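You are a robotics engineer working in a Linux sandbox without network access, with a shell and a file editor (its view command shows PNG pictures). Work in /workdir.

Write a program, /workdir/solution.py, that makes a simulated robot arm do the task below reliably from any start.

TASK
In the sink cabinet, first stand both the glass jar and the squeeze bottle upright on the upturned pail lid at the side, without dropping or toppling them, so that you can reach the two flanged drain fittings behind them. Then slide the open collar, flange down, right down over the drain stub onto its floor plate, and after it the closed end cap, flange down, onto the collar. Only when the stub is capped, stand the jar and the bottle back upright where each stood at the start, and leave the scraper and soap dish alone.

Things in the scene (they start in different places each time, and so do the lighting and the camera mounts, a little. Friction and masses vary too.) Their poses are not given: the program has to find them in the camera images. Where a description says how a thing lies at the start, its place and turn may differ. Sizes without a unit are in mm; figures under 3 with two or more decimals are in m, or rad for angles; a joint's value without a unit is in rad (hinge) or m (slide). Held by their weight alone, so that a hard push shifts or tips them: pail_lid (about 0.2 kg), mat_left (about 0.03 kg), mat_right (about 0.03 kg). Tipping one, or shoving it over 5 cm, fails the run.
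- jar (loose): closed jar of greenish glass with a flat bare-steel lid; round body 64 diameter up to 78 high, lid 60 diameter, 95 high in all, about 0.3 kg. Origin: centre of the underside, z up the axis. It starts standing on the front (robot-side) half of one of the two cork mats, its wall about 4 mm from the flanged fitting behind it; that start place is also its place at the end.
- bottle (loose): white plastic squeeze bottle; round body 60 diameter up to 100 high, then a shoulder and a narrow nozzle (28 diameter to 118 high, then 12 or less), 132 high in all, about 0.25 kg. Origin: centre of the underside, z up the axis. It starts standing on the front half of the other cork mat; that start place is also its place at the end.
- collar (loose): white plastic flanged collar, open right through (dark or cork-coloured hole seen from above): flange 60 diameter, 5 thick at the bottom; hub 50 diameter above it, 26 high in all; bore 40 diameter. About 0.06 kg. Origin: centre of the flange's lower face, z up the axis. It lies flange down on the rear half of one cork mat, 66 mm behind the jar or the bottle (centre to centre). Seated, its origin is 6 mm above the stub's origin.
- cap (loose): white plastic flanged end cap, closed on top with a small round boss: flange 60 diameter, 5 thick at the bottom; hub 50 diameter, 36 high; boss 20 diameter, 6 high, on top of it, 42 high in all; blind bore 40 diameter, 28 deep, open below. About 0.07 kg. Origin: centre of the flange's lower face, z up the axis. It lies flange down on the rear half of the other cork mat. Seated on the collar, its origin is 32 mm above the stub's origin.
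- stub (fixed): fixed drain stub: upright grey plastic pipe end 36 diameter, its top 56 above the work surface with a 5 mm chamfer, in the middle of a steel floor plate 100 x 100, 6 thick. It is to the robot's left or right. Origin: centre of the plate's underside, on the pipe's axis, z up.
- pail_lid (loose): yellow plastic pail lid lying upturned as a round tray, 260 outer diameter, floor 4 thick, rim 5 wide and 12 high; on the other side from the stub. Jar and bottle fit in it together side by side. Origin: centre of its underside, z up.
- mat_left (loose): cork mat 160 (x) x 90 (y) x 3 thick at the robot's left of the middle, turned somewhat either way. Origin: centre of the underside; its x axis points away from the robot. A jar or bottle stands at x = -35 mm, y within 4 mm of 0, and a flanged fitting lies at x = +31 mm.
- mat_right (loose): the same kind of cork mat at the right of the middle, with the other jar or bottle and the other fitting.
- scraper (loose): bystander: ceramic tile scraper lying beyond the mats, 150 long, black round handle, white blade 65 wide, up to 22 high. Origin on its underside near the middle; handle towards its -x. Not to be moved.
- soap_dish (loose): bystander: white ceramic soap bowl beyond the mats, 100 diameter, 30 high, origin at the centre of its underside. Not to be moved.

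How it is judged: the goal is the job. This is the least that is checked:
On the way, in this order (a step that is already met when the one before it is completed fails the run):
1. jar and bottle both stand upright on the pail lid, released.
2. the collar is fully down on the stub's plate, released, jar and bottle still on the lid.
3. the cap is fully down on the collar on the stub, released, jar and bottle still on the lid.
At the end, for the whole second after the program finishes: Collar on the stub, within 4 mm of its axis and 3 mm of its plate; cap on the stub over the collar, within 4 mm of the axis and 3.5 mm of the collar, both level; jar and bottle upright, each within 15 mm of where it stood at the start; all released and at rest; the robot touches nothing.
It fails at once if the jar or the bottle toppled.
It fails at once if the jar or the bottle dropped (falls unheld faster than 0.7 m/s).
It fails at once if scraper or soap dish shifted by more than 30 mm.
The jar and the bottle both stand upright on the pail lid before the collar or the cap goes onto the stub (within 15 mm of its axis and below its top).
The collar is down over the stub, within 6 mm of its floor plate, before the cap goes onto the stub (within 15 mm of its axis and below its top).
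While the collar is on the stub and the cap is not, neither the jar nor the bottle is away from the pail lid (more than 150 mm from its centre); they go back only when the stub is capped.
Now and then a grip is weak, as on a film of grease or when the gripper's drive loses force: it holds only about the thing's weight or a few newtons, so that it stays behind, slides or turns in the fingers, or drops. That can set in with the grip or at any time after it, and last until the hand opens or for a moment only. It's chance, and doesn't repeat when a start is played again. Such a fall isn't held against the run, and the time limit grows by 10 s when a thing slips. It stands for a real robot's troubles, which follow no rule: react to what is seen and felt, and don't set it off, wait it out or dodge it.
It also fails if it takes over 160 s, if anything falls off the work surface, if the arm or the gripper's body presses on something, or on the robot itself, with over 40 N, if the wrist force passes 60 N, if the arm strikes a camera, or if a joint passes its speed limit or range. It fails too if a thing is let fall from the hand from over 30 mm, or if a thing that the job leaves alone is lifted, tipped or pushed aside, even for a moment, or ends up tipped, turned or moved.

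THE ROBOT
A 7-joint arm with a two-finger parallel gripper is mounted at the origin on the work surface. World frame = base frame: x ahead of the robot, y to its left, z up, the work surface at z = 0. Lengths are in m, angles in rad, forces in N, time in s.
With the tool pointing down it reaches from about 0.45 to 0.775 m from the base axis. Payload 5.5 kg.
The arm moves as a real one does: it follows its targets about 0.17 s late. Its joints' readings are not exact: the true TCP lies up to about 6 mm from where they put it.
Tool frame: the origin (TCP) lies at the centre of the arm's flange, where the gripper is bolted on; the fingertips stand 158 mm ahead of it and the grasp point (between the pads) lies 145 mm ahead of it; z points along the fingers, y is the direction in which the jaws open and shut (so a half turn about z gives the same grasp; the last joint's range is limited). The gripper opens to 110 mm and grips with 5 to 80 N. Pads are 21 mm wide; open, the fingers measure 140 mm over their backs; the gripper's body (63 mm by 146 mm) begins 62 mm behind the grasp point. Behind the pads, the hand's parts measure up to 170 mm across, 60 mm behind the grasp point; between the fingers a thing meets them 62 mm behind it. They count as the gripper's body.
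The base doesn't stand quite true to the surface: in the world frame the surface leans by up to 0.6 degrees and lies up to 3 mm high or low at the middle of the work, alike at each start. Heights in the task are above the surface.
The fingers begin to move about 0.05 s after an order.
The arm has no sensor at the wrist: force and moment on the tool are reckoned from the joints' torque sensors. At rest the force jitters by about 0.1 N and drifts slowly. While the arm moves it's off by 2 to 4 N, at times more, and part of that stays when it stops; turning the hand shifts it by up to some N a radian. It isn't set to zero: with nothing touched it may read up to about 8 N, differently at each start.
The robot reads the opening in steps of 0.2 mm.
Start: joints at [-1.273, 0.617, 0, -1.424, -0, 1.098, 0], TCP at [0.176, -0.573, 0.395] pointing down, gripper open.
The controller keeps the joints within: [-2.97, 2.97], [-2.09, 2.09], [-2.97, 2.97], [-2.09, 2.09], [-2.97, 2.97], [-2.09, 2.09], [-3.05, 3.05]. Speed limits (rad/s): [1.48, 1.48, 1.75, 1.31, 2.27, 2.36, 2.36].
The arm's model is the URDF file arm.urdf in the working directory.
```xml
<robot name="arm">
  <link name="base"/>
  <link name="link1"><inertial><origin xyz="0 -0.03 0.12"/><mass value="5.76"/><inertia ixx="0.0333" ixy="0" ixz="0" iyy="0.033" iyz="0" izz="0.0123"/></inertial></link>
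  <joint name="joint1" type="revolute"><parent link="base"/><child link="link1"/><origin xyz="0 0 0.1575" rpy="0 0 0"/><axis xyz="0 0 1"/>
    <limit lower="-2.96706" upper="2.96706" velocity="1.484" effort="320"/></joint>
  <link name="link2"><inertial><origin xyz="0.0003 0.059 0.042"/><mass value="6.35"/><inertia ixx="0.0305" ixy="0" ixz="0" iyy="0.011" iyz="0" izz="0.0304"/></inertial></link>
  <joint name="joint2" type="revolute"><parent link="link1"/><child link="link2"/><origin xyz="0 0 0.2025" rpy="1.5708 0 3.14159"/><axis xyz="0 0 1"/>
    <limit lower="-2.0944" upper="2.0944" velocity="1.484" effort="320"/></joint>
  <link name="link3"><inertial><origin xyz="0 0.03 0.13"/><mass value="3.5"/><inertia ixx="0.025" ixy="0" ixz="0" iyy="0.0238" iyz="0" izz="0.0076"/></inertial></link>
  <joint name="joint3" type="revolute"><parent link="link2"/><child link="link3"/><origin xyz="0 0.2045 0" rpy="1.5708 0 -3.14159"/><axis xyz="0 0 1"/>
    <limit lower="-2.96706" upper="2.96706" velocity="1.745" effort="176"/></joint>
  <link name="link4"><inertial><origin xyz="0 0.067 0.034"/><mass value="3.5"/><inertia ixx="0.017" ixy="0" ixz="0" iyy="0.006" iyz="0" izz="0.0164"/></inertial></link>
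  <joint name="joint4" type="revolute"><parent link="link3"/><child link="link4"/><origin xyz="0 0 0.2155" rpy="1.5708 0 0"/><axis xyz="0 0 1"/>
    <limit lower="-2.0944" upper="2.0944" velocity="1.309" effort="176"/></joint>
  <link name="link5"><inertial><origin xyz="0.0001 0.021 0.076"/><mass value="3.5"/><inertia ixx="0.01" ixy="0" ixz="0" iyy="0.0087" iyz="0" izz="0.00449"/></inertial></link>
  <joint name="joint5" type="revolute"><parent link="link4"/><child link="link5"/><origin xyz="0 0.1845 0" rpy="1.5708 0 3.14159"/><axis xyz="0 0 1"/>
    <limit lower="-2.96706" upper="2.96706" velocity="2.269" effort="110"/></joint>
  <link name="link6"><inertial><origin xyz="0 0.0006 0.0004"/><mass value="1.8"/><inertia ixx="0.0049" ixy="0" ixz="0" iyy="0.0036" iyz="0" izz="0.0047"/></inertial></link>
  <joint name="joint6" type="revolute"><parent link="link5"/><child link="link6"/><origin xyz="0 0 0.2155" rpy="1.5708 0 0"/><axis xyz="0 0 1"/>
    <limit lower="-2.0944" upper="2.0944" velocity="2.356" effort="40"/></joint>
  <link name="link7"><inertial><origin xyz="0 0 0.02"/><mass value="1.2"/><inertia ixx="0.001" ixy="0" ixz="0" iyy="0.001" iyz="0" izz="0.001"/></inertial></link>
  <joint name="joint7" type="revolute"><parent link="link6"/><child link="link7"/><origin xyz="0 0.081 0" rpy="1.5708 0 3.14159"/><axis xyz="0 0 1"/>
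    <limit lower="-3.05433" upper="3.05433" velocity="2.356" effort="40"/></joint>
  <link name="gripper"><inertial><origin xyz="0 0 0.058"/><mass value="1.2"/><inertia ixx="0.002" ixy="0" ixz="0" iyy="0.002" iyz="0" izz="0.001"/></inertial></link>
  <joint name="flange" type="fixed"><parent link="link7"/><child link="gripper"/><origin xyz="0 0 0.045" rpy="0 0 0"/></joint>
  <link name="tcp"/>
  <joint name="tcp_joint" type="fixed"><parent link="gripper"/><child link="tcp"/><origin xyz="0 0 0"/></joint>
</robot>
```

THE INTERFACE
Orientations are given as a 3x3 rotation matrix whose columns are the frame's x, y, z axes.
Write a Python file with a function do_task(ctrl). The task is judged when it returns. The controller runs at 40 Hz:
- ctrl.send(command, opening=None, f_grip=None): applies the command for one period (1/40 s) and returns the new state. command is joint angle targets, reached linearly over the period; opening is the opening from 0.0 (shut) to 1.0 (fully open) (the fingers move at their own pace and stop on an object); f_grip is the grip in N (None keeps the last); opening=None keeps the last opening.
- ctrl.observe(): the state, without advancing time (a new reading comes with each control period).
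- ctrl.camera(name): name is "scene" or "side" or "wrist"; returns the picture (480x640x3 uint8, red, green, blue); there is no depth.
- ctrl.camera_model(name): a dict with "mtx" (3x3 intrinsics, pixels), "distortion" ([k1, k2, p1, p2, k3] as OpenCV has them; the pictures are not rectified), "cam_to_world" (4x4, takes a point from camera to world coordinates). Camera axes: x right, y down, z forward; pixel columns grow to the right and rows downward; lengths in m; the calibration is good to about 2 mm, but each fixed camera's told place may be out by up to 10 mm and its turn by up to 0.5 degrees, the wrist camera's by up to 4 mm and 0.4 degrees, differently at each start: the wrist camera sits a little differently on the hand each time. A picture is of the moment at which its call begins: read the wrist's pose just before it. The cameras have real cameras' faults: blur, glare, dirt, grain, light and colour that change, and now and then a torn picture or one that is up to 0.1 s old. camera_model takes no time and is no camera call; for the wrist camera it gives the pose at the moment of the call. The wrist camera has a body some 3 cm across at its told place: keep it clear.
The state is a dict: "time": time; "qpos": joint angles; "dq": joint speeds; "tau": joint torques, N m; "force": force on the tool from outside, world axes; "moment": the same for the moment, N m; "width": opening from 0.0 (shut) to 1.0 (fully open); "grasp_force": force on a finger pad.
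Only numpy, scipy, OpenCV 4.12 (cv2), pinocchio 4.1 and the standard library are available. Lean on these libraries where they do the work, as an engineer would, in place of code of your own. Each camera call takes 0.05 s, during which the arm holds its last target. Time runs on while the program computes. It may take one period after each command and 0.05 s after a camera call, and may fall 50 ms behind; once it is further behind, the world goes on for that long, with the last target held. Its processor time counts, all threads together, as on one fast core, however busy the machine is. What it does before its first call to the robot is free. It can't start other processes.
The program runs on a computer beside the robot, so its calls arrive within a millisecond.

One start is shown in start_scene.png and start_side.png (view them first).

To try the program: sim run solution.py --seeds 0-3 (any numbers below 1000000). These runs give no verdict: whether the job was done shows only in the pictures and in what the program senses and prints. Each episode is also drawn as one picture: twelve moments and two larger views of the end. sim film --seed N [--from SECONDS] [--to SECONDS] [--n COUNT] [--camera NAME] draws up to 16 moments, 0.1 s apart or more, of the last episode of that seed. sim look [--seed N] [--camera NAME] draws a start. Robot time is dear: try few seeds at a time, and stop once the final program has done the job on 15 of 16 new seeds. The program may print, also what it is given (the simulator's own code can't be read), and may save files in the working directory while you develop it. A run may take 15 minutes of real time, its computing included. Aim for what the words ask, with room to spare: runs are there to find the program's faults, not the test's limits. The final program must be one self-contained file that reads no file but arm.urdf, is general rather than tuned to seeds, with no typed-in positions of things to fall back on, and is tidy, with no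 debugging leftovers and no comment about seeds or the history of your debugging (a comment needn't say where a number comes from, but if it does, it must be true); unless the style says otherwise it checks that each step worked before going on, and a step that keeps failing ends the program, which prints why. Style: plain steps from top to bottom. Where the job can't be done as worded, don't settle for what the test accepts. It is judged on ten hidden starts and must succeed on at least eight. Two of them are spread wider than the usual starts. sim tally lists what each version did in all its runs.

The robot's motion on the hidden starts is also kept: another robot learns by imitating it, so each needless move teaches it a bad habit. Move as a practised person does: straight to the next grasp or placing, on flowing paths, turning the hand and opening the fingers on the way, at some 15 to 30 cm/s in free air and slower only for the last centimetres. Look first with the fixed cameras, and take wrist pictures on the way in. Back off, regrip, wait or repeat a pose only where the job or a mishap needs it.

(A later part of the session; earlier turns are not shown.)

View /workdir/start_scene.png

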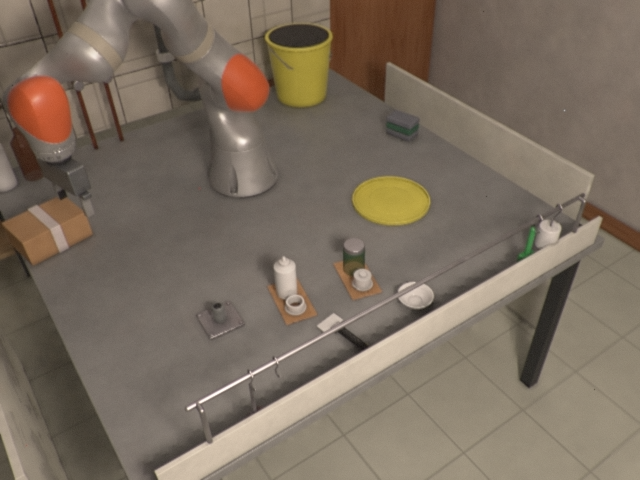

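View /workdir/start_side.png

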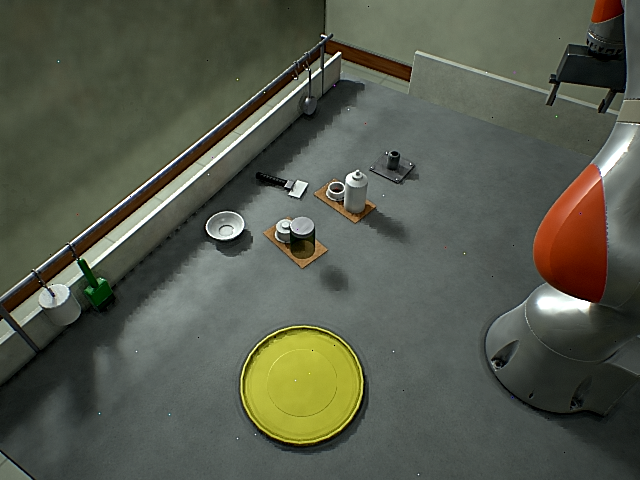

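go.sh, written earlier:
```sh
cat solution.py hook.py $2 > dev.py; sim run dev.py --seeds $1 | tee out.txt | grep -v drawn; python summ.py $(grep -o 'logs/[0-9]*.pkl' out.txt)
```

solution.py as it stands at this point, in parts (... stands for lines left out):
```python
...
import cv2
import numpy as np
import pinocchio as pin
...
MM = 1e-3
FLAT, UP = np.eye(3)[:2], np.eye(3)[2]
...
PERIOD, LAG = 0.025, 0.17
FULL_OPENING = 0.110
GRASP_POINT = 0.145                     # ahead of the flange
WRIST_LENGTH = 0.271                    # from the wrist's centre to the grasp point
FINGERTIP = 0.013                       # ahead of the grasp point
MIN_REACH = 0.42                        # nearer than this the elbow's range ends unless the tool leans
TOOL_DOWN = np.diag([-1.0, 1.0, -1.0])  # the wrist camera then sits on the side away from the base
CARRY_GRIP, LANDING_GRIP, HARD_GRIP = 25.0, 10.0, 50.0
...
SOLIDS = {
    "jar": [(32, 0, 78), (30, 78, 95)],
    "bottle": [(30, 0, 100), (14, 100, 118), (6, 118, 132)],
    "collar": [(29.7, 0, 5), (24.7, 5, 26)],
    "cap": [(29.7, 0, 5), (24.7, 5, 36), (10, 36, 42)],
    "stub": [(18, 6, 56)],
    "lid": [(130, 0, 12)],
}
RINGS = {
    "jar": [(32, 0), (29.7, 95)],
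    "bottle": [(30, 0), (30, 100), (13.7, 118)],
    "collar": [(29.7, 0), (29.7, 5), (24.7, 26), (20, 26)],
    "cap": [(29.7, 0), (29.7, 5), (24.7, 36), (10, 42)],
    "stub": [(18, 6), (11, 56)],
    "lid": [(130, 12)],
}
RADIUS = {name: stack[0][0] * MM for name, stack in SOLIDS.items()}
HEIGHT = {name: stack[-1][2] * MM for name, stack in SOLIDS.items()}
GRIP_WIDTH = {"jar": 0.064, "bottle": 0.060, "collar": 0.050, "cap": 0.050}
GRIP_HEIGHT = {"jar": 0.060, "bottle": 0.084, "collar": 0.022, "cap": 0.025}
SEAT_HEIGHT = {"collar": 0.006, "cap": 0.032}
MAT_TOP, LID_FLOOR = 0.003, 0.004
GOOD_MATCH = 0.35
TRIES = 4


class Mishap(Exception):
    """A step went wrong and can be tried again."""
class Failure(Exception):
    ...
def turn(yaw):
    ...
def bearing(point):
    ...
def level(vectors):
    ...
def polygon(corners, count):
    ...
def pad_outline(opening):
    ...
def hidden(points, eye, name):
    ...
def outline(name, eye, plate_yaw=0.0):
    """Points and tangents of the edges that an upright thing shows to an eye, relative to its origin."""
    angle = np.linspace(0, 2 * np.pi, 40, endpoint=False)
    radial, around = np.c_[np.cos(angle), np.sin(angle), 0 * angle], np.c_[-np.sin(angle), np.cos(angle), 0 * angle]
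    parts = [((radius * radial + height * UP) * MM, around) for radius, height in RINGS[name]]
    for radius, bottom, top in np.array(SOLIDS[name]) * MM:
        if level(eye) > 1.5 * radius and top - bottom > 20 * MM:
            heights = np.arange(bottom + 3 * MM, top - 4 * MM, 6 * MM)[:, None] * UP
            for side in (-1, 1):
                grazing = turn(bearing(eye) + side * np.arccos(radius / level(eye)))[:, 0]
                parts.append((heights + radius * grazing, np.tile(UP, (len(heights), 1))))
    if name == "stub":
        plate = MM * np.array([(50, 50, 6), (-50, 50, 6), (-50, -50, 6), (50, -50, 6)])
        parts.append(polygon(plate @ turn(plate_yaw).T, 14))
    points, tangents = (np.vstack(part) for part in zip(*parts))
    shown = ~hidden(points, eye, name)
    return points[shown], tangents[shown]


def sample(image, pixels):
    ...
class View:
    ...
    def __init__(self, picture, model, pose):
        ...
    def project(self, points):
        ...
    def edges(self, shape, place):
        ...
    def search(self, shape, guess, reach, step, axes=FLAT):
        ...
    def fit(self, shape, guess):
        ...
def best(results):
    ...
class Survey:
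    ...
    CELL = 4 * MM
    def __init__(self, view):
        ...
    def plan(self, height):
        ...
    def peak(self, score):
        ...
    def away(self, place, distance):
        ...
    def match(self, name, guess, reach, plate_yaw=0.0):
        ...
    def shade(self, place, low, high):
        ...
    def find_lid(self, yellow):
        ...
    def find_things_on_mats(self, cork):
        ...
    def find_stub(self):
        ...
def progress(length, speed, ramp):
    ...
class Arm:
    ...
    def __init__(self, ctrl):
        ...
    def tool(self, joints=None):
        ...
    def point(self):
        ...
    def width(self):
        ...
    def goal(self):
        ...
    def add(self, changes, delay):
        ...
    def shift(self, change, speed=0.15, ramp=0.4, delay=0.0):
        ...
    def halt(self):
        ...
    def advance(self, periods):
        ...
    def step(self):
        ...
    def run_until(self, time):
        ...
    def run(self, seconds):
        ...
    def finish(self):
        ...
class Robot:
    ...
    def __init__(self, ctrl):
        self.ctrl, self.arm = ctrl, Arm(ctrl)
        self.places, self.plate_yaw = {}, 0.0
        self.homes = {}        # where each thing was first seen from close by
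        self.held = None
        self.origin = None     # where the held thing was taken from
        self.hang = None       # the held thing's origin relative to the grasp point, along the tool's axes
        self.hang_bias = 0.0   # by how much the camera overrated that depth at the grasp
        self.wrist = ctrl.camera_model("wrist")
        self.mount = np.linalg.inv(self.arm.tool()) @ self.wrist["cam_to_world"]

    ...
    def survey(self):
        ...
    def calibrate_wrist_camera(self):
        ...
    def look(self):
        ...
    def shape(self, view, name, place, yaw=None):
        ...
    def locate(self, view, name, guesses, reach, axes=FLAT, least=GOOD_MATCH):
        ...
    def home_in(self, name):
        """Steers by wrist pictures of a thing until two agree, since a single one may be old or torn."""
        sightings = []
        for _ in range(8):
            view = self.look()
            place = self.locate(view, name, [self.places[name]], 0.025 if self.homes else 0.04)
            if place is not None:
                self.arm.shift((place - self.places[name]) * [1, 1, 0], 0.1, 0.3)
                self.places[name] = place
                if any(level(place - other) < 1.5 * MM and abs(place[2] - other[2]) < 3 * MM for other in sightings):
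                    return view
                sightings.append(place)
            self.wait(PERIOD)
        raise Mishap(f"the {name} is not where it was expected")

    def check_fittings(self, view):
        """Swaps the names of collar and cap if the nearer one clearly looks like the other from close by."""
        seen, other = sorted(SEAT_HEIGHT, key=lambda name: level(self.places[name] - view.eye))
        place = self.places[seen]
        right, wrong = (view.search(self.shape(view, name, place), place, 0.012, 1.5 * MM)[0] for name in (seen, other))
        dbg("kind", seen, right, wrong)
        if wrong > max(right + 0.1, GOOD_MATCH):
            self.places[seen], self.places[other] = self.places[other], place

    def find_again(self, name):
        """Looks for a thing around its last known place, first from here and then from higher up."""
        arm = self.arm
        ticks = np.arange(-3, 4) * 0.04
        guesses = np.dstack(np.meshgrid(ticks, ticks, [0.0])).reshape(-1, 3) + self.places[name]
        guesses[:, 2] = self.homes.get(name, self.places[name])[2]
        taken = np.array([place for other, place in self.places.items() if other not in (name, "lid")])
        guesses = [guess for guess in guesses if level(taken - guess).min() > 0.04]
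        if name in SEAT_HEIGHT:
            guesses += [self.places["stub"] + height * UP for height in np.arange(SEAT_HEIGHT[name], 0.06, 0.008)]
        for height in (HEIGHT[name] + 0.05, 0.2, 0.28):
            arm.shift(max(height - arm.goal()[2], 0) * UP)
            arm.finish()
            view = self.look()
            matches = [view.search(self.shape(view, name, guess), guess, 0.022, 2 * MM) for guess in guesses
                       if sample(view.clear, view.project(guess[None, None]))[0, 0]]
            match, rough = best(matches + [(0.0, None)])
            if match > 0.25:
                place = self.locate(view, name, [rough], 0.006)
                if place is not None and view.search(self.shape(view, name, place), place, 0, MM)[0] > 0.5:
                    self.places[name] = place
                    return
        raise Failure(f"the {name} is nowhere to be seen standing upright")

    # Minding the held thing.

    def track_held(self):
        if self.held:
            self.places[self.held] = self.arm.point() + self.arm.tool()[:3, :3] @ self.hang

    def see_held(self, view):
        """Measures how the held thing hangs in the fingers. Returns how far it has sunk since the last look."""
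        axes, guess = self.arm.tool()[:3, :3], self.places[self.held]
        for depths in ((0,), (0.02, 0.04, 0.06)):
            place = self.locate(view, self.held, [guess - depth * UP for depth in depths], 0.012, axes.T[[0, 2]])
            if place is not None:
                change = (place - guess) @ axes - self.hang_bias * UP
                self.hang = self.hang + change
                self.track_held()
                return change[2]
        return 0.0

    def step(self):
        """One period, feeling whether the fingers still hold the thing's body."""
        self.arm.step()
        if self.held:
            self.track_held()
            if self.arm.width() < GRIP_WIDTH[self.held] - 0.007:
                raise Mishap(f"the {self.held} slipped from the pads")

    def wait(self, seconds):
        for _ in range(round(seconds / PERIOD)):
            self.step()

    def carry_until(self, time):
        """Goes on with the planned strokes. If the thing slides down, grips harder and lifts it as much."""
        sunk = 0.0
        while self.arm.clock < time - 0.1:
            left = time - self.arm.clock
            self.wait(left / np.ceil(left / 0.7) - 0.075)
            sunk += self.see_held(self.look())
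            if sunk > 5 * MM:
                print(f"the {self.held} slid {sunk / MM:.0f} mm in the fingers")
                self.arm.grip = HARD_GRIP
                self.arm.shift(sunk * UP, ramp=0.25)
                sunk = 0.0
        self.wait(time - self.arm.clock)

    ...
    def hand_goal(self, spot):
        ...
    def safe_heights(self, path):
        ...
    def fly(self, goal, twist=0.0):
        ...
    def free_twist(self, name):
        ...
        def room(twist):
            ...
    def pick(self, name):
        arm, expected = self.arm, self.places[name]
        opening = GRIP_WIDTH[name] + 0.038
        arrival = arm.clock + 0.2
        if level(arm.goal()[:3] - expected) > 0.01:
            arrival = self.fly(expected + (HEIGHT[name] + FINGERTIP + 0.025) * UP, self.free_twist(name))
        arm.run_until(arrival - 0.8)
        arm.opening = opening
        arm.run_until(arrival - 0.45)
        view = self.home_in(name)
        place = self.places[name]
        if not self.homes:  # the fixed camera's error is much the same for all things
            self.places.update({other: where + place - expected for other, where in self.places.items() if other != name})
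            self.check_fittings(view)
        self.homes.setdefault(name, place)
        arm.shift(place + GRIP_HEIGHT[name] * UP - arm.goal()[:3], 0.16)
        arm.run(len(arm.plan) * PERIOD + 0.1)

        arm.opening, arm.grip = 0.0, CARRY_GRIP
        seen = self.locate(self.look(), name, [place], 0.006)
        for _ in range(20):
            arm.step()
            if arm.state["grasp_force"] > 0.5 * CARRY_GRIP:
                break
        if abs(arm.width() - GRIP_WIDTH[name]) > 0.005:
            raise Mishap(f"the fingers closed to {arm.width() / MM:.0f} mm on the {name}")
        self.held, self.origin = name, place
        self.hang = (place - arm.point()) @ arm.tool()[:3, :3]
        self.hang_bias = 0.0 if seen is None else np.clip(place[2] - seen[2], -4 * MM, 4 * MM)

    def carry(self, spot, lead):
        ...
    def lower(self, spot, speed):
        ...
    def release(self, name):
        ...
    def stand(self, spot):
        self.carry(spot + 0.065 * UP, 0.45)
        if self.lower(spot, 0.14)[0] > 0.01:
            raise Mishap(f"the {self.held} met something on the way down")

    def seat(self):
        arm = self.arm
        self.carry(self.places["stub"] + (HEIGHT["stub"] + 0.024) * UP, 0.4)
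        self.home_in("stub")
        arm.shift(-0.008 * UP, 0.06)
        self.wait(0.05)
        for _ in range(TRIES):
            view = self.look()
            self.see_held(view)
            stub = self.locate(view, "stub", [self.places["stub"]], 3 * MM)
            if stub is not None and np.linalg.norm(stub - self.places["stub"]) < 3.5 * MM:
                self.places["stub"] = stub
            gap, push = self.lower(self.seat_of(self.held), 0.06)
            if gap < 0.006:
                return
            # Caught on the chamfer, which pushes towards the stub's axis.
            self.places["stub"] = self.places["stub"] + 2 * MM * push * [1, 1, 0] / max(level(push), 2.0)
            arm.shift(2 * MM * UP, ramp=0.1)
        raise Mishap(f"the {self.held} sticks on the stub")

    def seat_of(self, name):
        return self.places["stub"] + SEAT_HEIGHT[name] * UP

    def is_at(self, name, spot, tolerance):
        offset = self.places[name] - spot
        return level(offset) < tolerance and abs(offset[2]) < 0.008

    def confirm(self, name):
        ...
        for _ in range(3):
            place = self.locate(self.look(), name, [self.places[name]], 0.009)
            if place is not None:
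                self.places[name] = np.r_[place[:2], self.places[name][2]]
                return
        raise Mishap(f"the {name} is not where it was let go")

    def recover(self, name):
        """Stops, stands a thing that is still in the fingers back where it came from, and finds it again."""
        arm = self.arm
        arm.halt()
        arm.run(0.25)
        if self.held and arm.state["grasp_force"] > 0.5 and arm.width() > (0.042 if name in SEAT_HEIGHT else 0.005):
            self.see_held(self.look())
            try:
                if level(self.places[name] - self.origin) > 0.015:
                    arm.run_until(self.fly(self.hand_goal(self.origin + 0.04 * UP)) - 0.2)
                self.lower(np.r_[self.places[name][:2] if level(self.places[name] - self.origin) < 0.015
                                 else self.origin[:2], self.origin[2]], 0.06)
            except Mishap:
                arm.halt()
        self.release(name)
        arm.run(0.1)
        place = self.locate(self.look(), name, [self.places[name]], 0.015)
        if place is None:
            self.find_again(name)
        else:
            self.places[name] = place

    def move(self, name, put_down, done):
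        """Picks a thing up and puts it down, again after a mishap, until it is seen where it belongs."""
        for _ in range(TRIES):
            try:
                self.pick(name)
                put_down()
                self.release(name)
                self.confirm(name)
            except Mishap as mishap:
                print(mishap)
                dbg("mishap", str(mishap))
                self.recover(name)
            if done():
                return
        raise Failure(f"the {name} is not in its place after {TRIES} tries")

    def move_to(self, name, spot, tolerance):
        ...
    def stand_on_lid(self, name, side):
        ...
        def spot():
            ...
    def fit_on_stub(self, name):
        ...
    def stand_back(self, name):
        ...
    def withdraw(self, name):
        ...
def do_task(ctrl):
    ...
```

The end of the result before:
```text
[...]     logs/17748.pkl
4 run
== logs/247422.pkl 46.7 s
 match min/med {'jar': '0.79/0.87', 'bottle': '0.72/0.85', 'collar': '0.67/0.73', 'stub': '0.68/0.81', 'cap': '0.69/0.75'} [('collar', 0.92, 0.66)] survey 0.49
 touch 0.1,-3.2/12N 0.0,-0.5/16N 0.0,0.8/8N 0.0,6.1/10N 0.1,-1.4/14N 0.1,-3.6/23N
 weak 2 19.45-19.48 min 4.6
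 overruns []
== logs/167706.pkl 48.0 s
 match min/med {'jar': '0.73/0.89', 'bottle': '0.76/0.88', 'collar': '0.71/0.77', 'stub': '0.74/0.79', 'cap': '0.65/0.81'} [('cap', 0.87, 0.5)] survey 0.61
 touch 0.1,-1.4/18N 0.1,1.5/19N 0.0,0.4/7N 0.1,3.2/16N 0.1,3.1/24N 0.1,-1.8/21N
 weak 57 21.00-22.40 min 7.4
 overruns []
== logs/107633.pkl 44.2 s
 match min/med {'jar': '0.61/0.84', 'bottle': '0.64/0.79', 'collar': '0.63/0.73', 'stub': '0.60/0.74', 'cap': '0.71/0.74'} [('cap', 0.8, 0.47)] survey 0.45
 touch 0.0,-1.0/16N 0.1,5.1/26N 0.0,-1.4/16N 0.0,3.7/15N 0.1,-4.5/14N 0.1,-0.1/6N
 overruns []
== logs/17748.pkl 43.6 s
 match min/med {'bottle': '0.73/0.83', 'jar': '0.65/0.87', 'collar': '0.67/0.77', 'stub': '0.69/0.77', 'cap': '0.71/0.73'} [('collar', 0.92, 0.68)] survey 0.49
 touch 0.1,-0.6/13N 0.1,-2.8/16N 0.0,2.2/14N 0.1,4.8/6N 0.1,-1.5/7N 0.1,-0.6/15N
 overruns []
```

```bash
cd /workdir; python an.py logs/107633.pkl | cut -c1-150 | grep -v survey | awk '$1>12 && $1<32';python an.py logs/247422.pkl | cut -c1-150 | awk '$1>16 && $1<29'; python an.py logs/167706.pkl | cut -c1-150 | awk '$1>19 && $1<30'
```

View /workdir/pics/plot.png

View /workdir/pics/w1.png

```text
12.50 #17 bottle [452.3  75.   55.9] d [-0.4  0.  -3.3] m 0.79 s 0.26 rel [ -0.7   0.3 -88. ] v 0.252
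13.20 #18 bottle [ 431.  -103.    56.6] d [ 0.3 -0.1 -1.8] m 0.68 s 0.26 rel [ -0.3   0.3 -87.3] v 0.263
14.12 touch [-0.1  0.   5.1] [-5.4 -4.6 26.3]
14.30 #19 bottle [ 392.7 -203.8   -0.8] d [0.  0.1 0.3] m 0.83 s 0.26 rel [ -0.4   0.4 -84.6] v 0.008
14.47 #20 bottle [ 392.5 -203.6    0.5] d [-0.2  0.2 -1.1] m 0.81 s 0.26 rel [ -0.6   0.3 -84.4] v 0.003
16.62 #21 collar [510.1 155.3  -1.7] d [ 2.  -3.6  4.6] m 0.89 s 0.26 rel [  24.2   49.  -130. ] v 0.295
16.73 #22 collar [510.1 155.3  -2.5] d [-0.  -0.  -0.8] m 0.87 s 0.26 rel [  15.8   27.3 -113.5] v 0.252
17.52 #23 collar [510.8 154.9  -1.6] d [ 0.8 -0.4  0.8] m 0.81 s 0.26 rel [  0.7  -0.6 -22.7] v 0.016
18.05 #24 collar [510.6 155.6   7.8] d [0.7 0.3 1.1] m 0.77 s 0.26 rel [  0.7   0.1 -21.2] v 0.106
18.20 #25 collar [511.1 155.8  29.6] d [0.3 0.2 1. ] m 0.71 s 0.26 rel [  1.1   0.2 -21. ] v 0.168
18.70 #26 collar [492.2 186.9  71.1] d [ 0.  -0.1  0.5] m 0.73 s 0.26 rel [  1.1   0.1 -21.4] v 0.211
19.18 #27 collar [430.7 287.3  71.5] d [ 0.1 -0.1  0.8] m 0.69 s 0.26 rel [  1.1   0.  -21.4] v 0.256
19.25 #28 stub [383.3 360.3  -4.5] d [ 1.3 -2.7  4.7] m 0.73 s 0.29 rel [  4.   67.1 -97.5] v 0.254
19.35 #29 stub [383.5 359.9  -4.6] d [ 0.2 -0.3 -0.1] m 0.67 s 0.29 rel [  4.3  42.6 -97.6] v 0.215
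19.48 #30 collar [394.8 345.2  72. ] d [ 0.1 -0.1  1.3] m 0.63 s 0.29 rel [  1.2  -0.1 -21. ] v 0.151
19.48 #30 stub [383.4 359.9  -8.1] d [-0.2 -0.1 -3.5] m 0.60 s 0.30 rel [   2.3   18.4 -101.1] v 0.151
21.23 touch [-0.   0.  -1.4] [-2.3 -1.6 16.3]
21.40 #31 collar [383.2 359.7   0.4] d [-0.3 -0.2  0.4] m 0.73 s 0.30 rel [  0.8  -0.1 -20.8] v 0.007
23.55 #32 cap [570.8 -21.8  -0.8] d [ 2.8 -4.8  5.5] m 0.80 s 0.30 rel [ 30.3 -84.4 -77. ] v 0.258
23.65 #33 cap [570.8 -21.8  -0.5] d [-0.   0.   0.3] m 0.79 s 0.30 rel [ 24.1 -59.1 -76.1] v 0.230
24.52 #34 cap [570.4 -22.   -0.9] d [-0.4 -0.2 -0.4] m 0.81 s 0.30 rel [ -0.4  -0.3 -26.9] v 0.016
25.05 #35 cap [570.4 -21.6   8.3] d [-0.2  0.1 -0.1] m 0.83 s 0.30 rel [ -0.2   0.1 -25.3] v 0.103
25.20 #36 cap [569.8 -21.7  28.3] d [-0.8 -0.  -1.6] m 0.73 s 0.30 rel [ -1.    0.1 -26.5] v 0.165
25.75 #37 cap [548.5  21.   73.1] d [-0.7 -0.2 -1.1] m 0.72 s 0.30 rel [ -1.7  -0.1 -27.1] v 0.231
26.32 #38 cap [485.8 152.   76.6] d [1.1 0.5 2.7] m 0.73 s 0.30 rel [ -0.5   0.1 -24. ] v 0.257
26.88 #39 cap [423.5 278.8  76.5] d [ 0.  -0.1 -0.6] m 0.71 s 0.30 rel [ -0.5   0.  -24.2] v 0.258
26.95 #40 stub [382.9 360.6  -4.9] d [-0.7  0.7 -0.3] m 0.77 s 0.30 rel [  10.7   70.6 -105.5] v 0.255
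27.05 #41 stub [383.1 360.3  -5.2] d [ 0.3 -0.3 -0.3] m 0.85 s 0.30 rel [   9.    46.1 -105.8] v 0.215
27.18 #42 cap [393.1 340.3  76.8] d [ 0.1  0.1 -0.1] m 0.74 s 0.30 rel [ -0.4   0.  -23.8] v 0.158
27.18 #42 stub [383.4 359.9  -6.7] d [ 0.3 -0.5 -1.6] m 0.74 s 0.30 rel [   5.    21.2 -107.3] v 0.158
28.35 touch [-0.   0.   3.7] [-2.9  2.  15.3]
28.52 #43 cap [383.2 359.6  28. ] d [-0.2 -0.3 -1. ] m 0.72 s 0.30 rel [ -0.7  -0.1 -23.7] v 0.007
31.38 #44 bottle [ 391.3 -206.2   -0.9] d [-1.3 -2.5 -2.5] m 0.64 s 0.30 rel [ -10.2  -99.4 -172.6] v 0.289
31.48 #45 bottle [ 391.2 -205.3   -4.3] d [-0.   0.8 -3.4] m 0.68 s 0.30 rel [  -4.2  -69.8 -176. ] v 0.262
31.57 #46 bottle [ 392.6 -204.7   -1.5] d [1.3 0.6 2.8] m 0.68 s 0.30 rel [   0.   -42.6 -173.1] v 0.232
16.05 touch [-0.   0.  -0.5] [-2.8  3.  16.1]
16.23 #20 bottle [468.1 388.1   0.4] d [0.2 0.1 2. ] m 0.85 s 1.36 rel [ -0.2   0.2 -80.4] v 0.007
17.82 #21 collar [510.9 198.1  -2.6] d [ 4.  -5.9 -0.4] m 0.91 s 1.36 rel [  -3.1  -24.4 -132.2] v 0.211
17.93 #22 collar [510.7 198.3  -2.6] d [-0.2  0.2 -0. ] m 0.88 s 1.36 rel [  -0.5  -13.9 -115.6] v 0.169
18.75 #23 collar [511.2 198.9  -1.6] d [0.5 0.6 1. ] m 0.85 s 1.36 rel [  0.7   0.3 -22.5] v 0.017
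19.27 #24 collar [512.1 198.8   9.5] d [1.5 0.5 3. ] m 0.76 s 1.36 rel [  1.6  -0.1 -19.3] v 0.105
19.43 #25 collar [512.2 198.6  30. ] d [-0.1 -0.3  0.1] m 0.73 s 1.36 rel [  1.5  -0.3 -20.2] v 0.168
19.98 #26 collar [500.9 151.8  72.6] d [-0.2  0.1 -2.8] m 0.67 s 1.36 rel [  1.3  -0.2 -24.1] v 0.232
20.52 #27 collar [467.8  15.2  73.1] d [0.2 0.1 1.2] m 0.70 s 1.36 rel [  1.5  -0.1 -23.9] v 0.260
21.07 #28 collar [ 433.8 -123.6   74.2] d [0.3 0.2 2.2] m 0.71 s 1.36 rel [  1.7   0.2 -22.8] v 0.259
21.60 #29 collar [ 400.5 -255.6   72. ] d [-0.5  0.7 -1.2] m 0.67 s 1.36 rel [  0.9   0.5 -25. ] v 0.260
21.68 #30 stub [ 385.4 -342.9   -5.8] d [ 8.5  1.1 -0.6] m 0.68 s 1.45 rel [  31.1  -61.  -102.9] v 0.256
21.77 #31 stub [ 384.2 -342.7   -7.7] d [-1.1  0.2 -1.9] m 0.76 s 1.45 rel [  23.2  -37.8 -104.7] v 0.218
21.90 #32 collar [ 384.1 -323.2   73.4] d [ 0.2 -0.4  2.4] m 0.67 s 1.45 rel [  1.4   0.2 -23.6] v 0.155
21.90 #32 stub [ 385.3 -342.5   -6.3] d [1.1 0.2 1.4] m 0.79 s 1.45 rel [  14.7  -13.7 -103.3] v 0.155
23.57 touch [-0.   0.   0.8] [-1.4 -0.4  7.8]
23.75 #33 collar [ 385.3 -342.7    2.4] d [ 0.  -0.2  1.8] m 0.75 s 1.45 rel [  1.5   0.1 -22.2] v 0.007
25.23 #34 cap [ 493.9 -121.9    1.6] d [ 3.  -1.9  3.8] m 0.76 s 1.45 rel [  6.3  83.7 -78. ] v 0.258
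25.32 #35 cap [ 494.3 -121.9    2.1] d [ 0.4 -0.1  0.4] m 0.78 s 1.45 rel [  8.7  57.5 -77.1] v 0.230
26.20 #36 cap [ 493.8 -121.3    0.2] d [-0.5  0.6 -1.9] m 0.78 s 1.45 rel [ -0.6   0.5 -28.4] v 0.017
26.73 #37 cap [ 493.9 -121.8   10. ] d [-0.3  0.1 -1.1] m 0.75 s 1.45 rel [ -0.3   0.  -26.4] v 0.104
26.88 #38 cap [ 494.2 -121.8   31.3] d [ 0.1  0.  -1.7] m 0.76 s 1.45 rel [ -0.2   0.1 -26.3] v 0.165
27.38 #39 cap [ 478.  -154.8   71.7] d [-0.2  0.1 -2.4] m 0.74 s 1.45 rel [ -0.5   0.1 -26.8] v 0.213
27.85 #40 cap [ 425.9 -261.1   72.5] d [ 0.1 -0.  -1.6] m 0.74 s 1.45 rel [ -0.4   0.1 -26.5] v 0.259
27.93 #41 stub [ 385.4 -343.1   -5.5] d [ 0.1 -0.6  0.8] m 0.84 s 1.45 rel [   8.9  -70.7 -104.4] v 0.256
28.02 #42 stub [ 385.3 -342.8   -5.2] d [-0.   0.3  0.2] m 0.85 s 1.45 rel [   7.9  -46.3 -104.2] v 0.217
28.15 #43 cap [ 395.5 -323.2   73.4] d [ 0.3 -0.5 -1. ] m 0.69 s 1.45 rel [  0.2  -0.1 -25.6] v 0.157
28.15 #43 stub [ 385.3 -342.6   -6.1] d [-0.   0.2 -0.8] m 0.84 s 1.45 rel [   4.6  -21.5 -105. ] v 0.157
19.30 #26 collar [629.7 133.   70.6] d [-0.4 -0.2  0.1] m 0.71 s 0.35 rel [  0.4  -0.5 -22.2] v 0.236
19.88 #27 collar [557.1 259.5  71.5] d [0.1 0.2 1.8] m 0.74 s 0.35 rel [  0.6  -0.4 -21.6] v 0.257
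20.43 #28 collar [486.4 381.8  71.4] d [-0.1 -0.   1.1] m 0.77 s 0.35 rel [  0.5  -0.3 -21.7] v 0.257
20.50 #29 stub [433.5 458.4  -6.6] d [-6.7 -1.   2.6] m 0.78 s 0.35 rel [  5.7  72.8 -99.6] v 0.257
20.60 #30 stub [433.8 458.   -6.5] d [ 0.3 -0.4  0. ] m 0.77 s 0.35 rel [  3.5  48.6 -99.6] v 0.215
20.73 #31 collar [452.2 441.9  74.1] d [0.6 1.  3.9] m 0.76 s 0.35 rel [  1.6  -0.  -19. ] v 0.159
20.73 #31 stub [434.1 457.8  -6.6] d [ 0.3 -0.3 -0.1] m 0.74 s 0.35 rel [ -0.3  24.  -99.7] v 0.159
22.43 touch [0.  0.  0.4] [-0.6 -0.6  7.2]
22.60 #32 collar [435.7 456.5   1.4] d [ 1.6 -1.3  1.6] m 0.76 s 0.35 rel [  1.2  -2.6 -18.5] v 0.014
25.55 #33 cap [ 647.5 -131.3    0.2] d [-4.7 -0.7  6.4] m 0.83 s 0.35 rel [ 30.6 -77.7 -74.8] v 0.258
25.65 #34 cap [ 647.5 -131.5    0.1] d [ 0.  -0.2 -0.2] m 0.82 s 0.35 rel [ 21.6 -53.7 -74.7] v 0.230
26.52 #35 cap [ 647.2 -131.7   -1.3] d [-0.4 -0.2 -1.3] m 0.84 s 0.35 rel [ -0.3  -0.3 -27.8] v 0.016
27.05 #36 cap [ 647.7 -131.6    8.9] d [ 0.3 -0.1 -0.3] m 0.82 s 0.35 rel [  0.3  -0.1 -25.6] v 0.106
27.20 #37 cap [ 647.3 -131.7   29.7] d [-0.6 -0.  -2.3] m 0.81 s 0.35 rel [ -0.2  -0.2 -26.5] v 0.168
27.82 #38 cap [625.6 -69.7  72.4] d [ 0.2  0.  -0.9] m 0.83 s 0.35 rel [ -0.   -0.1 -26. ] v 0.247
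28.43 #39 cap [573.   74.9  72.1] d [-0.4 -0.2 -1.8] m 0.75 s 0.35 rel [ -0.4  -0.3 -26.5] v 0.259
29.05 #40 cap [518.5 226.7  72.8] d [ 0.4  0.2 -0.7] m 0.81 s 0.35 rel [  0.1  -0.3 -25.8] v 0.258
29.65 #41 cap [465.5 372.1  71.7] d [-0.3 -0.4 -2.4] m 0.75 s 0.35 rel [ -0.4  -0.4 -26.9] v 0.258
29.73 #42 stub [433.3 458.5  -7.3] d [-0.8  0.7 -0.7] m 0.80 s 0.35 rel [  24.1   67.5 -105.9] v 0.257
29.82 #43 stub [433.5 458.3  -7.4] d [ 0.1 -0.2 -0.1] m 0.79 s 0.35 rel [  17.3   44.  -105.9] v 0.217
29.95 #44 cap [442.  437.4  72.7] d [ 0.2  0.7 -0.3] m 0.75 s 0.35 rel [  0.2  -0.1 -25.8] v 0.157
29.95 #44 stub [434.  457.7  -7.2] d [ 0.5 -0.5  0.1] m 0.80 s 0.35 rel [   8.8   20.  -105.8] v 0.157
```

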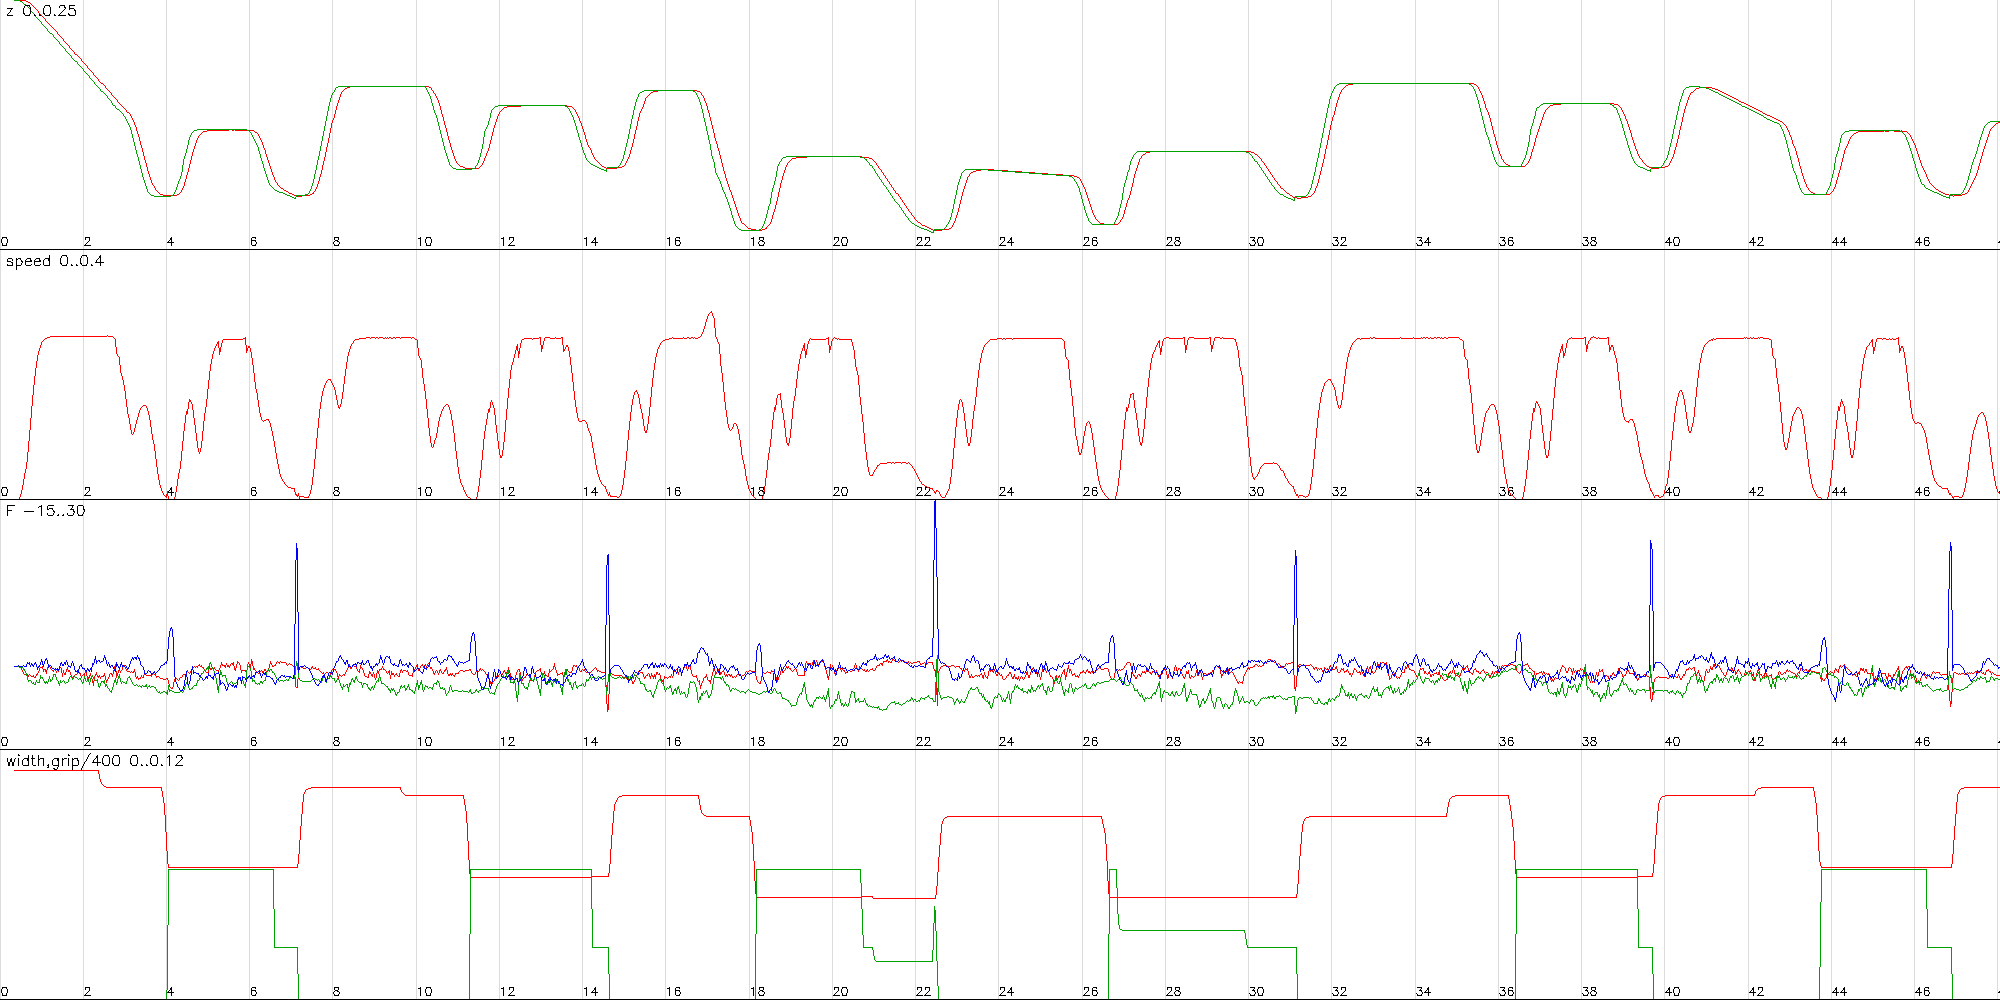

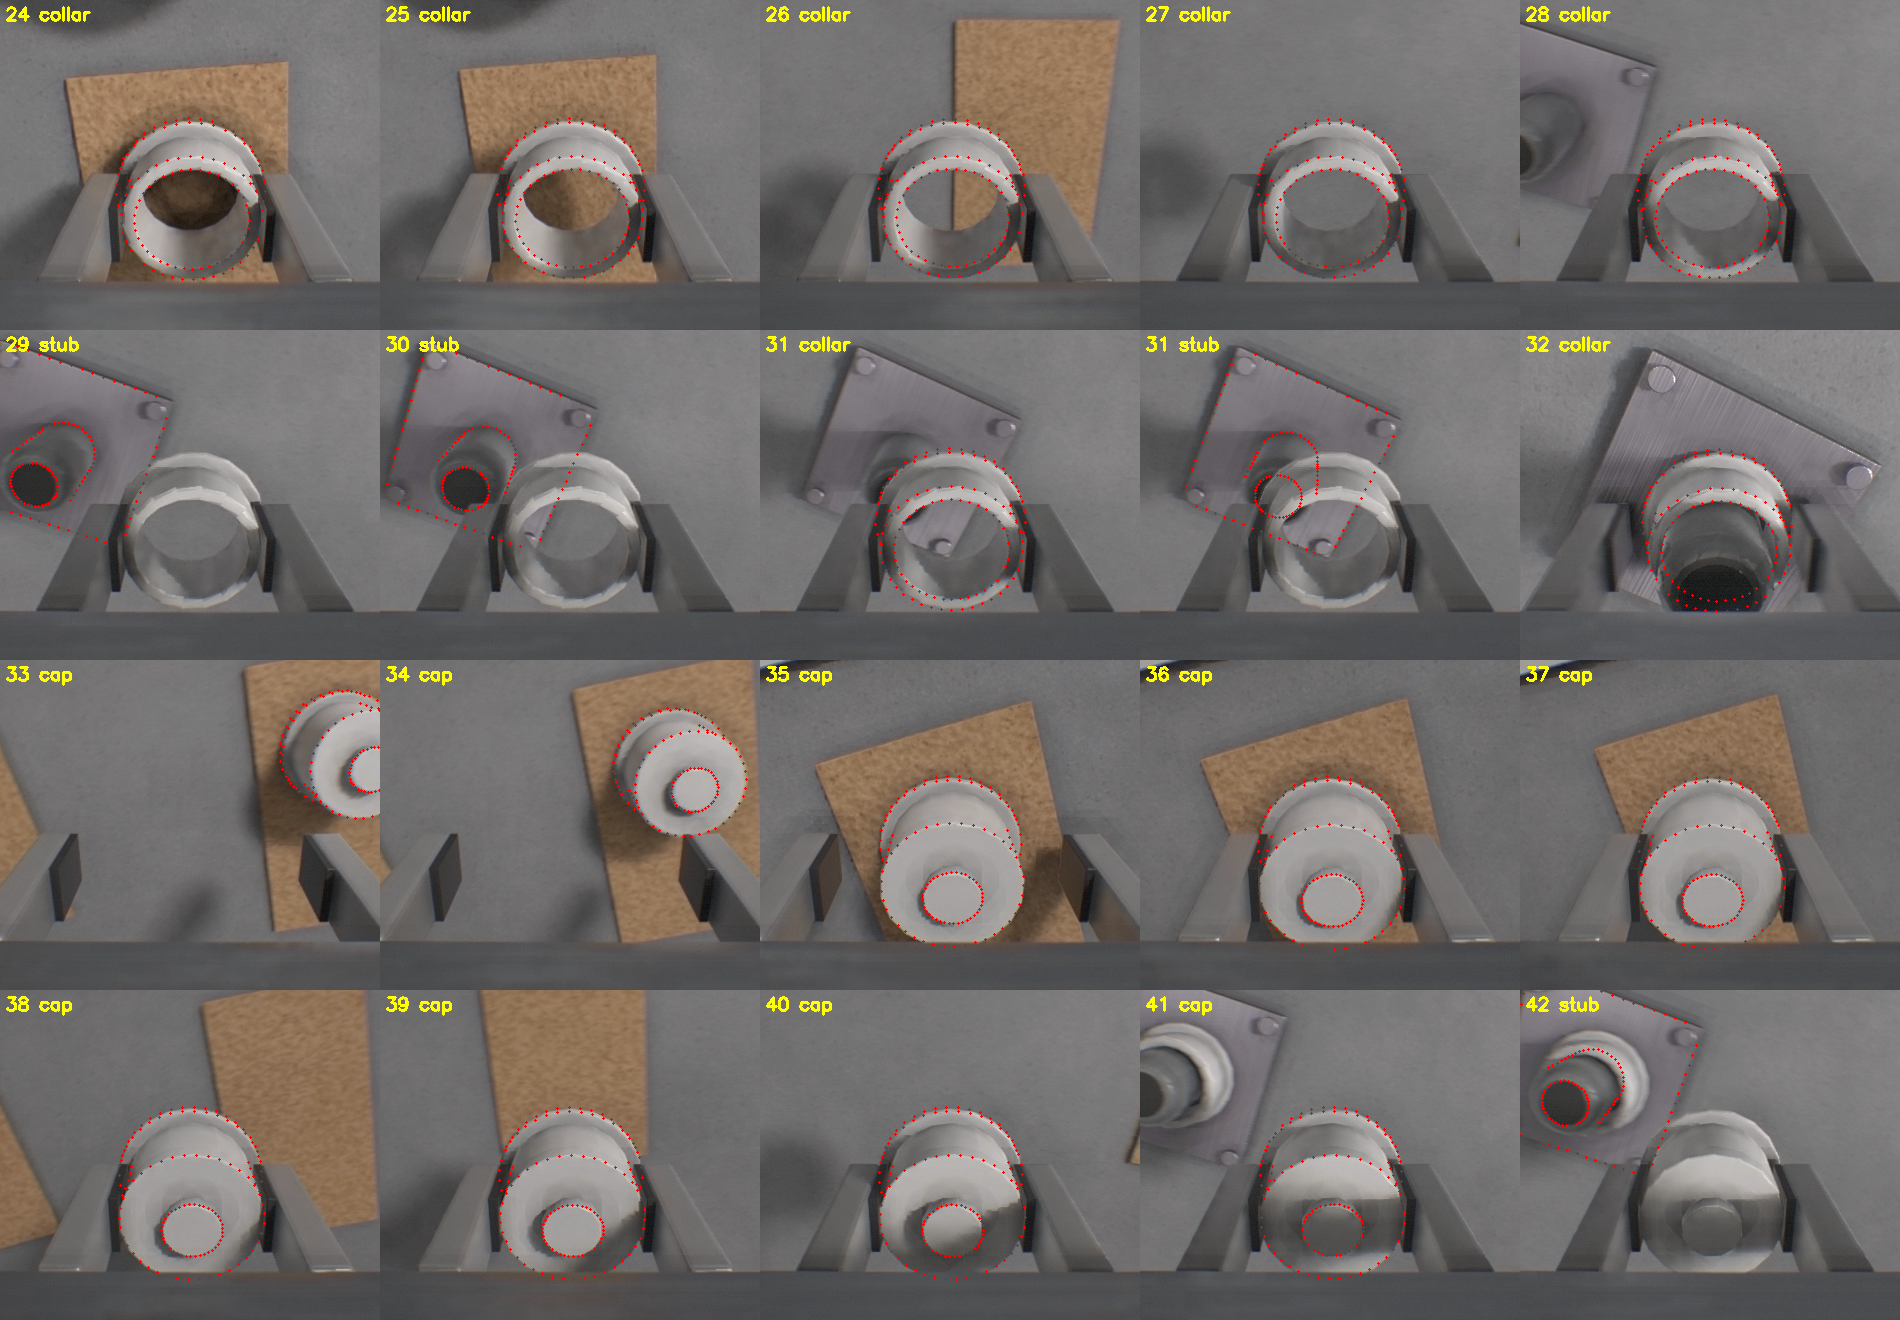

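```bash
cd /workdir; cat > ed.py <<'E'
s=open('solution.py').read()
def rep(a,b):
    global s
    assert s.count(a)==1,(a,s.count(a)); s=s.replace(a,b)
def between(a,b,new):
    global s
    i=s.index(a);j=s.index(b,i);s=s[:i]+new+s[j:]
def save(): open('solution.py','w').write(s)
E
python - <<'E'
exec(open('ed.py').read())
rep("        self.hang_bias = 0.0   # by how much the camera overrated that depth at the grasp\n","        self.anchor = None     # the same at the grasp, or after its last slide\n        self.held_width = 0.0\n")
between("    def see_held","    def wait",'''    def see_held(self, view):
        """Measures how the held thing hangs in the fingers. Returns how far it has slid down, if at all."""
        name, axes = self.held, self.arm.tool()[:3, :3]
        for depths in ((0,), (0.02, 0.04, 0.06)):
            place = self.locate(view, name, [self.places[name] - depth * UP for depth in depths], 0.012, axes.T[[0, 2]])
            if place is not None:
                break
        else:
            return 0.0
        # A picture is vague along the line of sight, so a slide must also show across that line.
        seen, sight = (place - self.arm.point()) @ axes, (place + 0.7 * HEIGHT[name] * UP - view.eye) @ axes
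        forwards, _, downwards = seen - self.anchor
        slid = downwards - forwards * sight[2] / sight[0]
        if slid * downwards < 0 or min(abs(slid), abs(downwards)) < 3.5 * MM:
            slid = 0.0
        self.anchor = self.anchor + [0, 0, slid]
        self.hang = seen - sight * (seen[2] - self.anchor[2]) / sight[2]
        self.track_held()
        dbg("hang", self.hang, slid)
        return slid

    def step(self):
        """One period, feeling whether the fingers still hold the thing."""
        self.arm.step()
        self.track_held()
        if self.held and self.arm.width() < self.held_width - 0.007:
            raise Mishap(f"the {self.held} slipped from the pads")

''')
between("        sunk = 0.0\n        while self.arm.clock < time","        self.wait(time - self.arm.clock)",'''        while self.arm.clock < time - 0.1:
            left = time - self.arm.clock
            self.wait(left / np.ceil(left / 0.7) - 0.075)
            slid = self.see_held(self.look())
            if slid > 0:
                print(f"the {self.held} slid {slid / MM:.0f} mm in the fingers")
                self.arm.grip = HARD_GRIP
                self.arm.shift(slid * UP, ramp=0.25)
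''')
between("        self.held, self.origin = name, place","    def lower",'''        self.held, self.held_width = name, arm.width()
        self.origin = place if seen is None else (place + seen) / 2
        self.hang = self.anchor = (self.origin - arm.point()) @ arm.tool()[:3, :3]
        self.homes.setdefault(name, self.origin)

    def carry(self, spot, lead):
        """Lifts the held thing, sees that it comes along and carries it until `lead` seconds short of the spot."""
        arrival, weak = self.fly(self.hand_goal(spot)), 0
        for period in range(18):
            self.step()
            weak += self.arm.state["grasp_force"] < 0.15 * CARRY_GRIP
            if weak > 4 or (period in (12, 14) and self.see_held(self.look()) > 0):
                raise Mishap(f"the grip on the {self.held} is too weak to lift it")
        self.carry_until(arrival - lead)

''')
rep("        self.homes.setdefault(name, place)\n","")
rep('''        self.homes = {}        # where each thing was first seen from close by
''','''        self.homes = {}        # where each thing stood when it was first grasped
        self.aligned = False   # whether the fixed camera's places have been corrected by the wrist camera
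''')
rep("0.025 if self.homes else 0.04","0.025 if self.aligned else 0.04")
rep("        if not self.homes:  #","        if not self.aligned:  #")
rep("            self.check_fittings(view)\n","            self.check_fittings(view)\n            self.aligned = True\n")
rep('''        return self.places["stub"] + SEAT_HEIGHT[name] * UP
''','''        stub = self.places["stub"]
        return np.r_[stub[:2], stub[2] + PLATE_TOP if name == "collar" else self.places["collar"][2] + HEIGHT["collar"]]
''')
rep('''SEAT_HEIGHT = {"collar": 0.006, "cap": 0.032}
MAT_TOP, LID_FLOOR = 0.003, 0.004''','''FITTINGS = ("collar", "cap")
MAT_TOP, LID_FLOOR, PLATE_TOP = 0.003, 0.004, 0.006''')
rep('''[self.places["stub"] + height * UP for height in np.arange(SEAT_HEIGHT[name], 0.06, 0.008)]''','''[self.seat_of(name) + height * UP for height in np.arange(0, 0.055, 0.008)]''')
s=s.replace("SEAT_HEIGHT","FITTINGS")
rep('''plate = MM * np.array([(50, 50, 6), (-50, 50, 6), (-50, -50, 6), (50, -50, 6)])''','''plate = MM * np.array([(1, 1, 1), (-1, 1, 1), (-1, -1, 1), (1, -1, 1)]) * [49.6, 49.6, 6]''')
rep('"collar": 0.022, "cap": 0.025}','"collar": 0.023, "cap": 0.025}')
rep("if gap < 0.006:","if gap < 0.008:")
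rep("[0] > 0.01:","[0] > 0.009:")
rep("abs(offset[2]) < 0.008","abs(offset[2]) < 0.01")
between("    def recover","        self.release(name)\n        arm.run(0.1)",'''    def put_back(self):
        """Stands a thing that hangs badly in the fingers down where it was taken from."""
        self.held_width = self.arm.width()
        self.see_held(self.look())
        place = self.places[self.held]
        if level(place - self.origin) > 0.015:
            self.wait(self.fly(self.hand_goal(self.origin + 0.04 * UP)) - self.arm.clock - 0.3)
            self.lower(self.origin, 0.06)
        elif place[2] > self.origin[2] + 2 * MM:
            self.lower(np.r_[place[:2], self.origin[2]], 0.06)

    def recover(self, name):
        """Stops, gets the hand free and finds out where the thing is now."""
        arm = self.arm
        arm.halt()
        arm.run(0.25)
        least_width = 2 * RADIUS["stub"] + 0.006 if name in FITTINGS else 0.005
        if self.held and arm.width() > least_width and arm.state["grasp_force"] > 0.5:
            try:
                self.put_back()
            except Mishap as mishap:
                print(mishap)
                arm.halt()
''')
save()
E
cat > inj.py <<'E'


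# test harness: opens the jaws a little for a moment to imitate a slip
FAULTS = eval(open("faults.txt").read())   # {grasp number: (seconds after the grasp, seconds it lasts)}
class _Tap(_Tap):
    n = 0; t0 = None; w = 0; closed = False
    def send(s, q, opening=None, f_grip=None):
        st = s.c.observe()
        if opening > 0: s.closed = False
        elif not s.closed and st["grasp_force"] > 10: s.closed = True; s.n += 1; s.t0 = st["time"]; s.w = st["width"]
        if s.closed and s.n in FAULTS and 0 <= st["time"] - s.t0 - FAULTS[s.n][0] < FAULTS[s.n][1]:
            opening = s.w + 0.02
        return super().send(q, opening, f_grip)
E
echo "{1:(0.0,0.7),3:(1.2,0.25),5:(1.1,0.2),7:(0.9,0.2),9:(1.3,0.25),11:(1.0,0.06)}" > faults.txt; bash go.sh 8-10 inj.py
```

```text
seed 8: ran (19.14 s, 0.14 s of it while the program computed)
  peaks (forces smoothed over 0.04 s; joint_speed as a share of its limit): {'wrist_N': 16.74, 'joint_speed': 0.38}
  printed:
    the grip on the jar is too weak to lift it
    the bottle slipped from the pads
    stopped: the bottle is nowhere to be seen standing upright
    logs/447593.pkl
seed 9: ran (66.03 s, 0.13 s of it while the program computed)
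  peaks (forces smoothed over 0.04 s; joint_speed as a share of its limit): {'wrist_N': 18.89, 'joint_speed': 0.4}
  printed:
    the grip on the bottle is too weak to lift it
    the jar slipped from the pads
    the collar slipped from the pads
    the cap slid 83 mm in the fingers
    the cap slipped from the pads
    the cap slid 4 mm in the fingers
    the jar slipped from the pads
    the bottle slid 23 mm in the fingers
    the bottle slid 8 mm in the fingers
    done: the stub is capped, and jar and bottle are back in their places
    logs/137517.pkl
seed 10: ran (64.84 s, 0.27 s of it while the program computed)
  peaks (forces smoothed over 0.04 s; joint_speed as a share of its limit): {'wrist_N': 16.48, 'joint_speed': 0.41}
  printed:
    the grip on the bottle is too weak to lift it
    the jar slipped from the pads
    the collar slipped from the pads
    the collar slid 7 mm in the fingers
    the cap slipped from the pads
    the jar slipped from the pads
    the bottle slipped from the pads
    stopped: the bottle is nowhere to be seen standing upright
    logs/117524.pkl
3 run
== logs/447593.pkl 17.7 s
 match min/med {'jar': '0.72/0.78', 'bottle': '0.00/0.69'} [('cap', 0.81, 0.52)] survey 0.43
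 touch 0.1,2.4/23N
 MISHAP 4.14 the grip on the jar is too weak to lift it
 MISHAP 14.42 the bottle slipped from the pads
 weak 3 14.32-14.39 min 0.0
 overruns []
== logs/137517.pkl 64.6 s
 match min/med {'bottle': '0.45/0.81', 'jar': '-0.08/0.87', 'collar': '0.18/0.74', 'stub': '0.73/0.78', 'cap': '0.09/0.64'} [('collar', 0.88, 0.57)] survey 0.52
 touch 0.1,-0.4/21N 0.1,-1.4/17N 0.0,-1.4/19N 0.0,-1.0/5N 0.1,-0.0/24N 0.0,-1.9/10N
 MISHAP 4.23 the grip on the bottle is too weak to lift it
 MISHAP 14.63 the jar slipped from the pads
 MISHAP 25.03 the collar slipped from the pads
 MISHAP 36.93 the cap slipped from the pads
 MISHAP 49.98 the jar slipped from the pads
 weak 2 27.71-61.13 min 0.0
 overruns []
== logs/117524.pkl 63.3 s
 match min/med {'bottle': '0.00/0.84', 'jar': '-0.01/0.89', 'collar': '0.12/0.75', 'stub': '0.67/0.74', 'cap': '0.10/0.75'} [('collar', 0.93, 0.66)] survey 0.54
 touch 0.0,-1.9/17N 0.1,-1.0/18N 0.5,2.4/7N 0.0,-2.3/12N 0.1,1.4/12N
 MISHAP 5.17 the grip on the bottle is too weak to lift it
 MISHAP 15.64 the jar slipped from the pads
 MISHAP 26.19 the collar slipped from the pads
 MISHAP 37.12 the cap slipped from the pads
 MISHAP 48.69 the jar slipped from the pads
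 MISHAP 60.02 the bottle slipped from the pads
 weak 1 59.94-59.94 min 0.0
 overruns []
```

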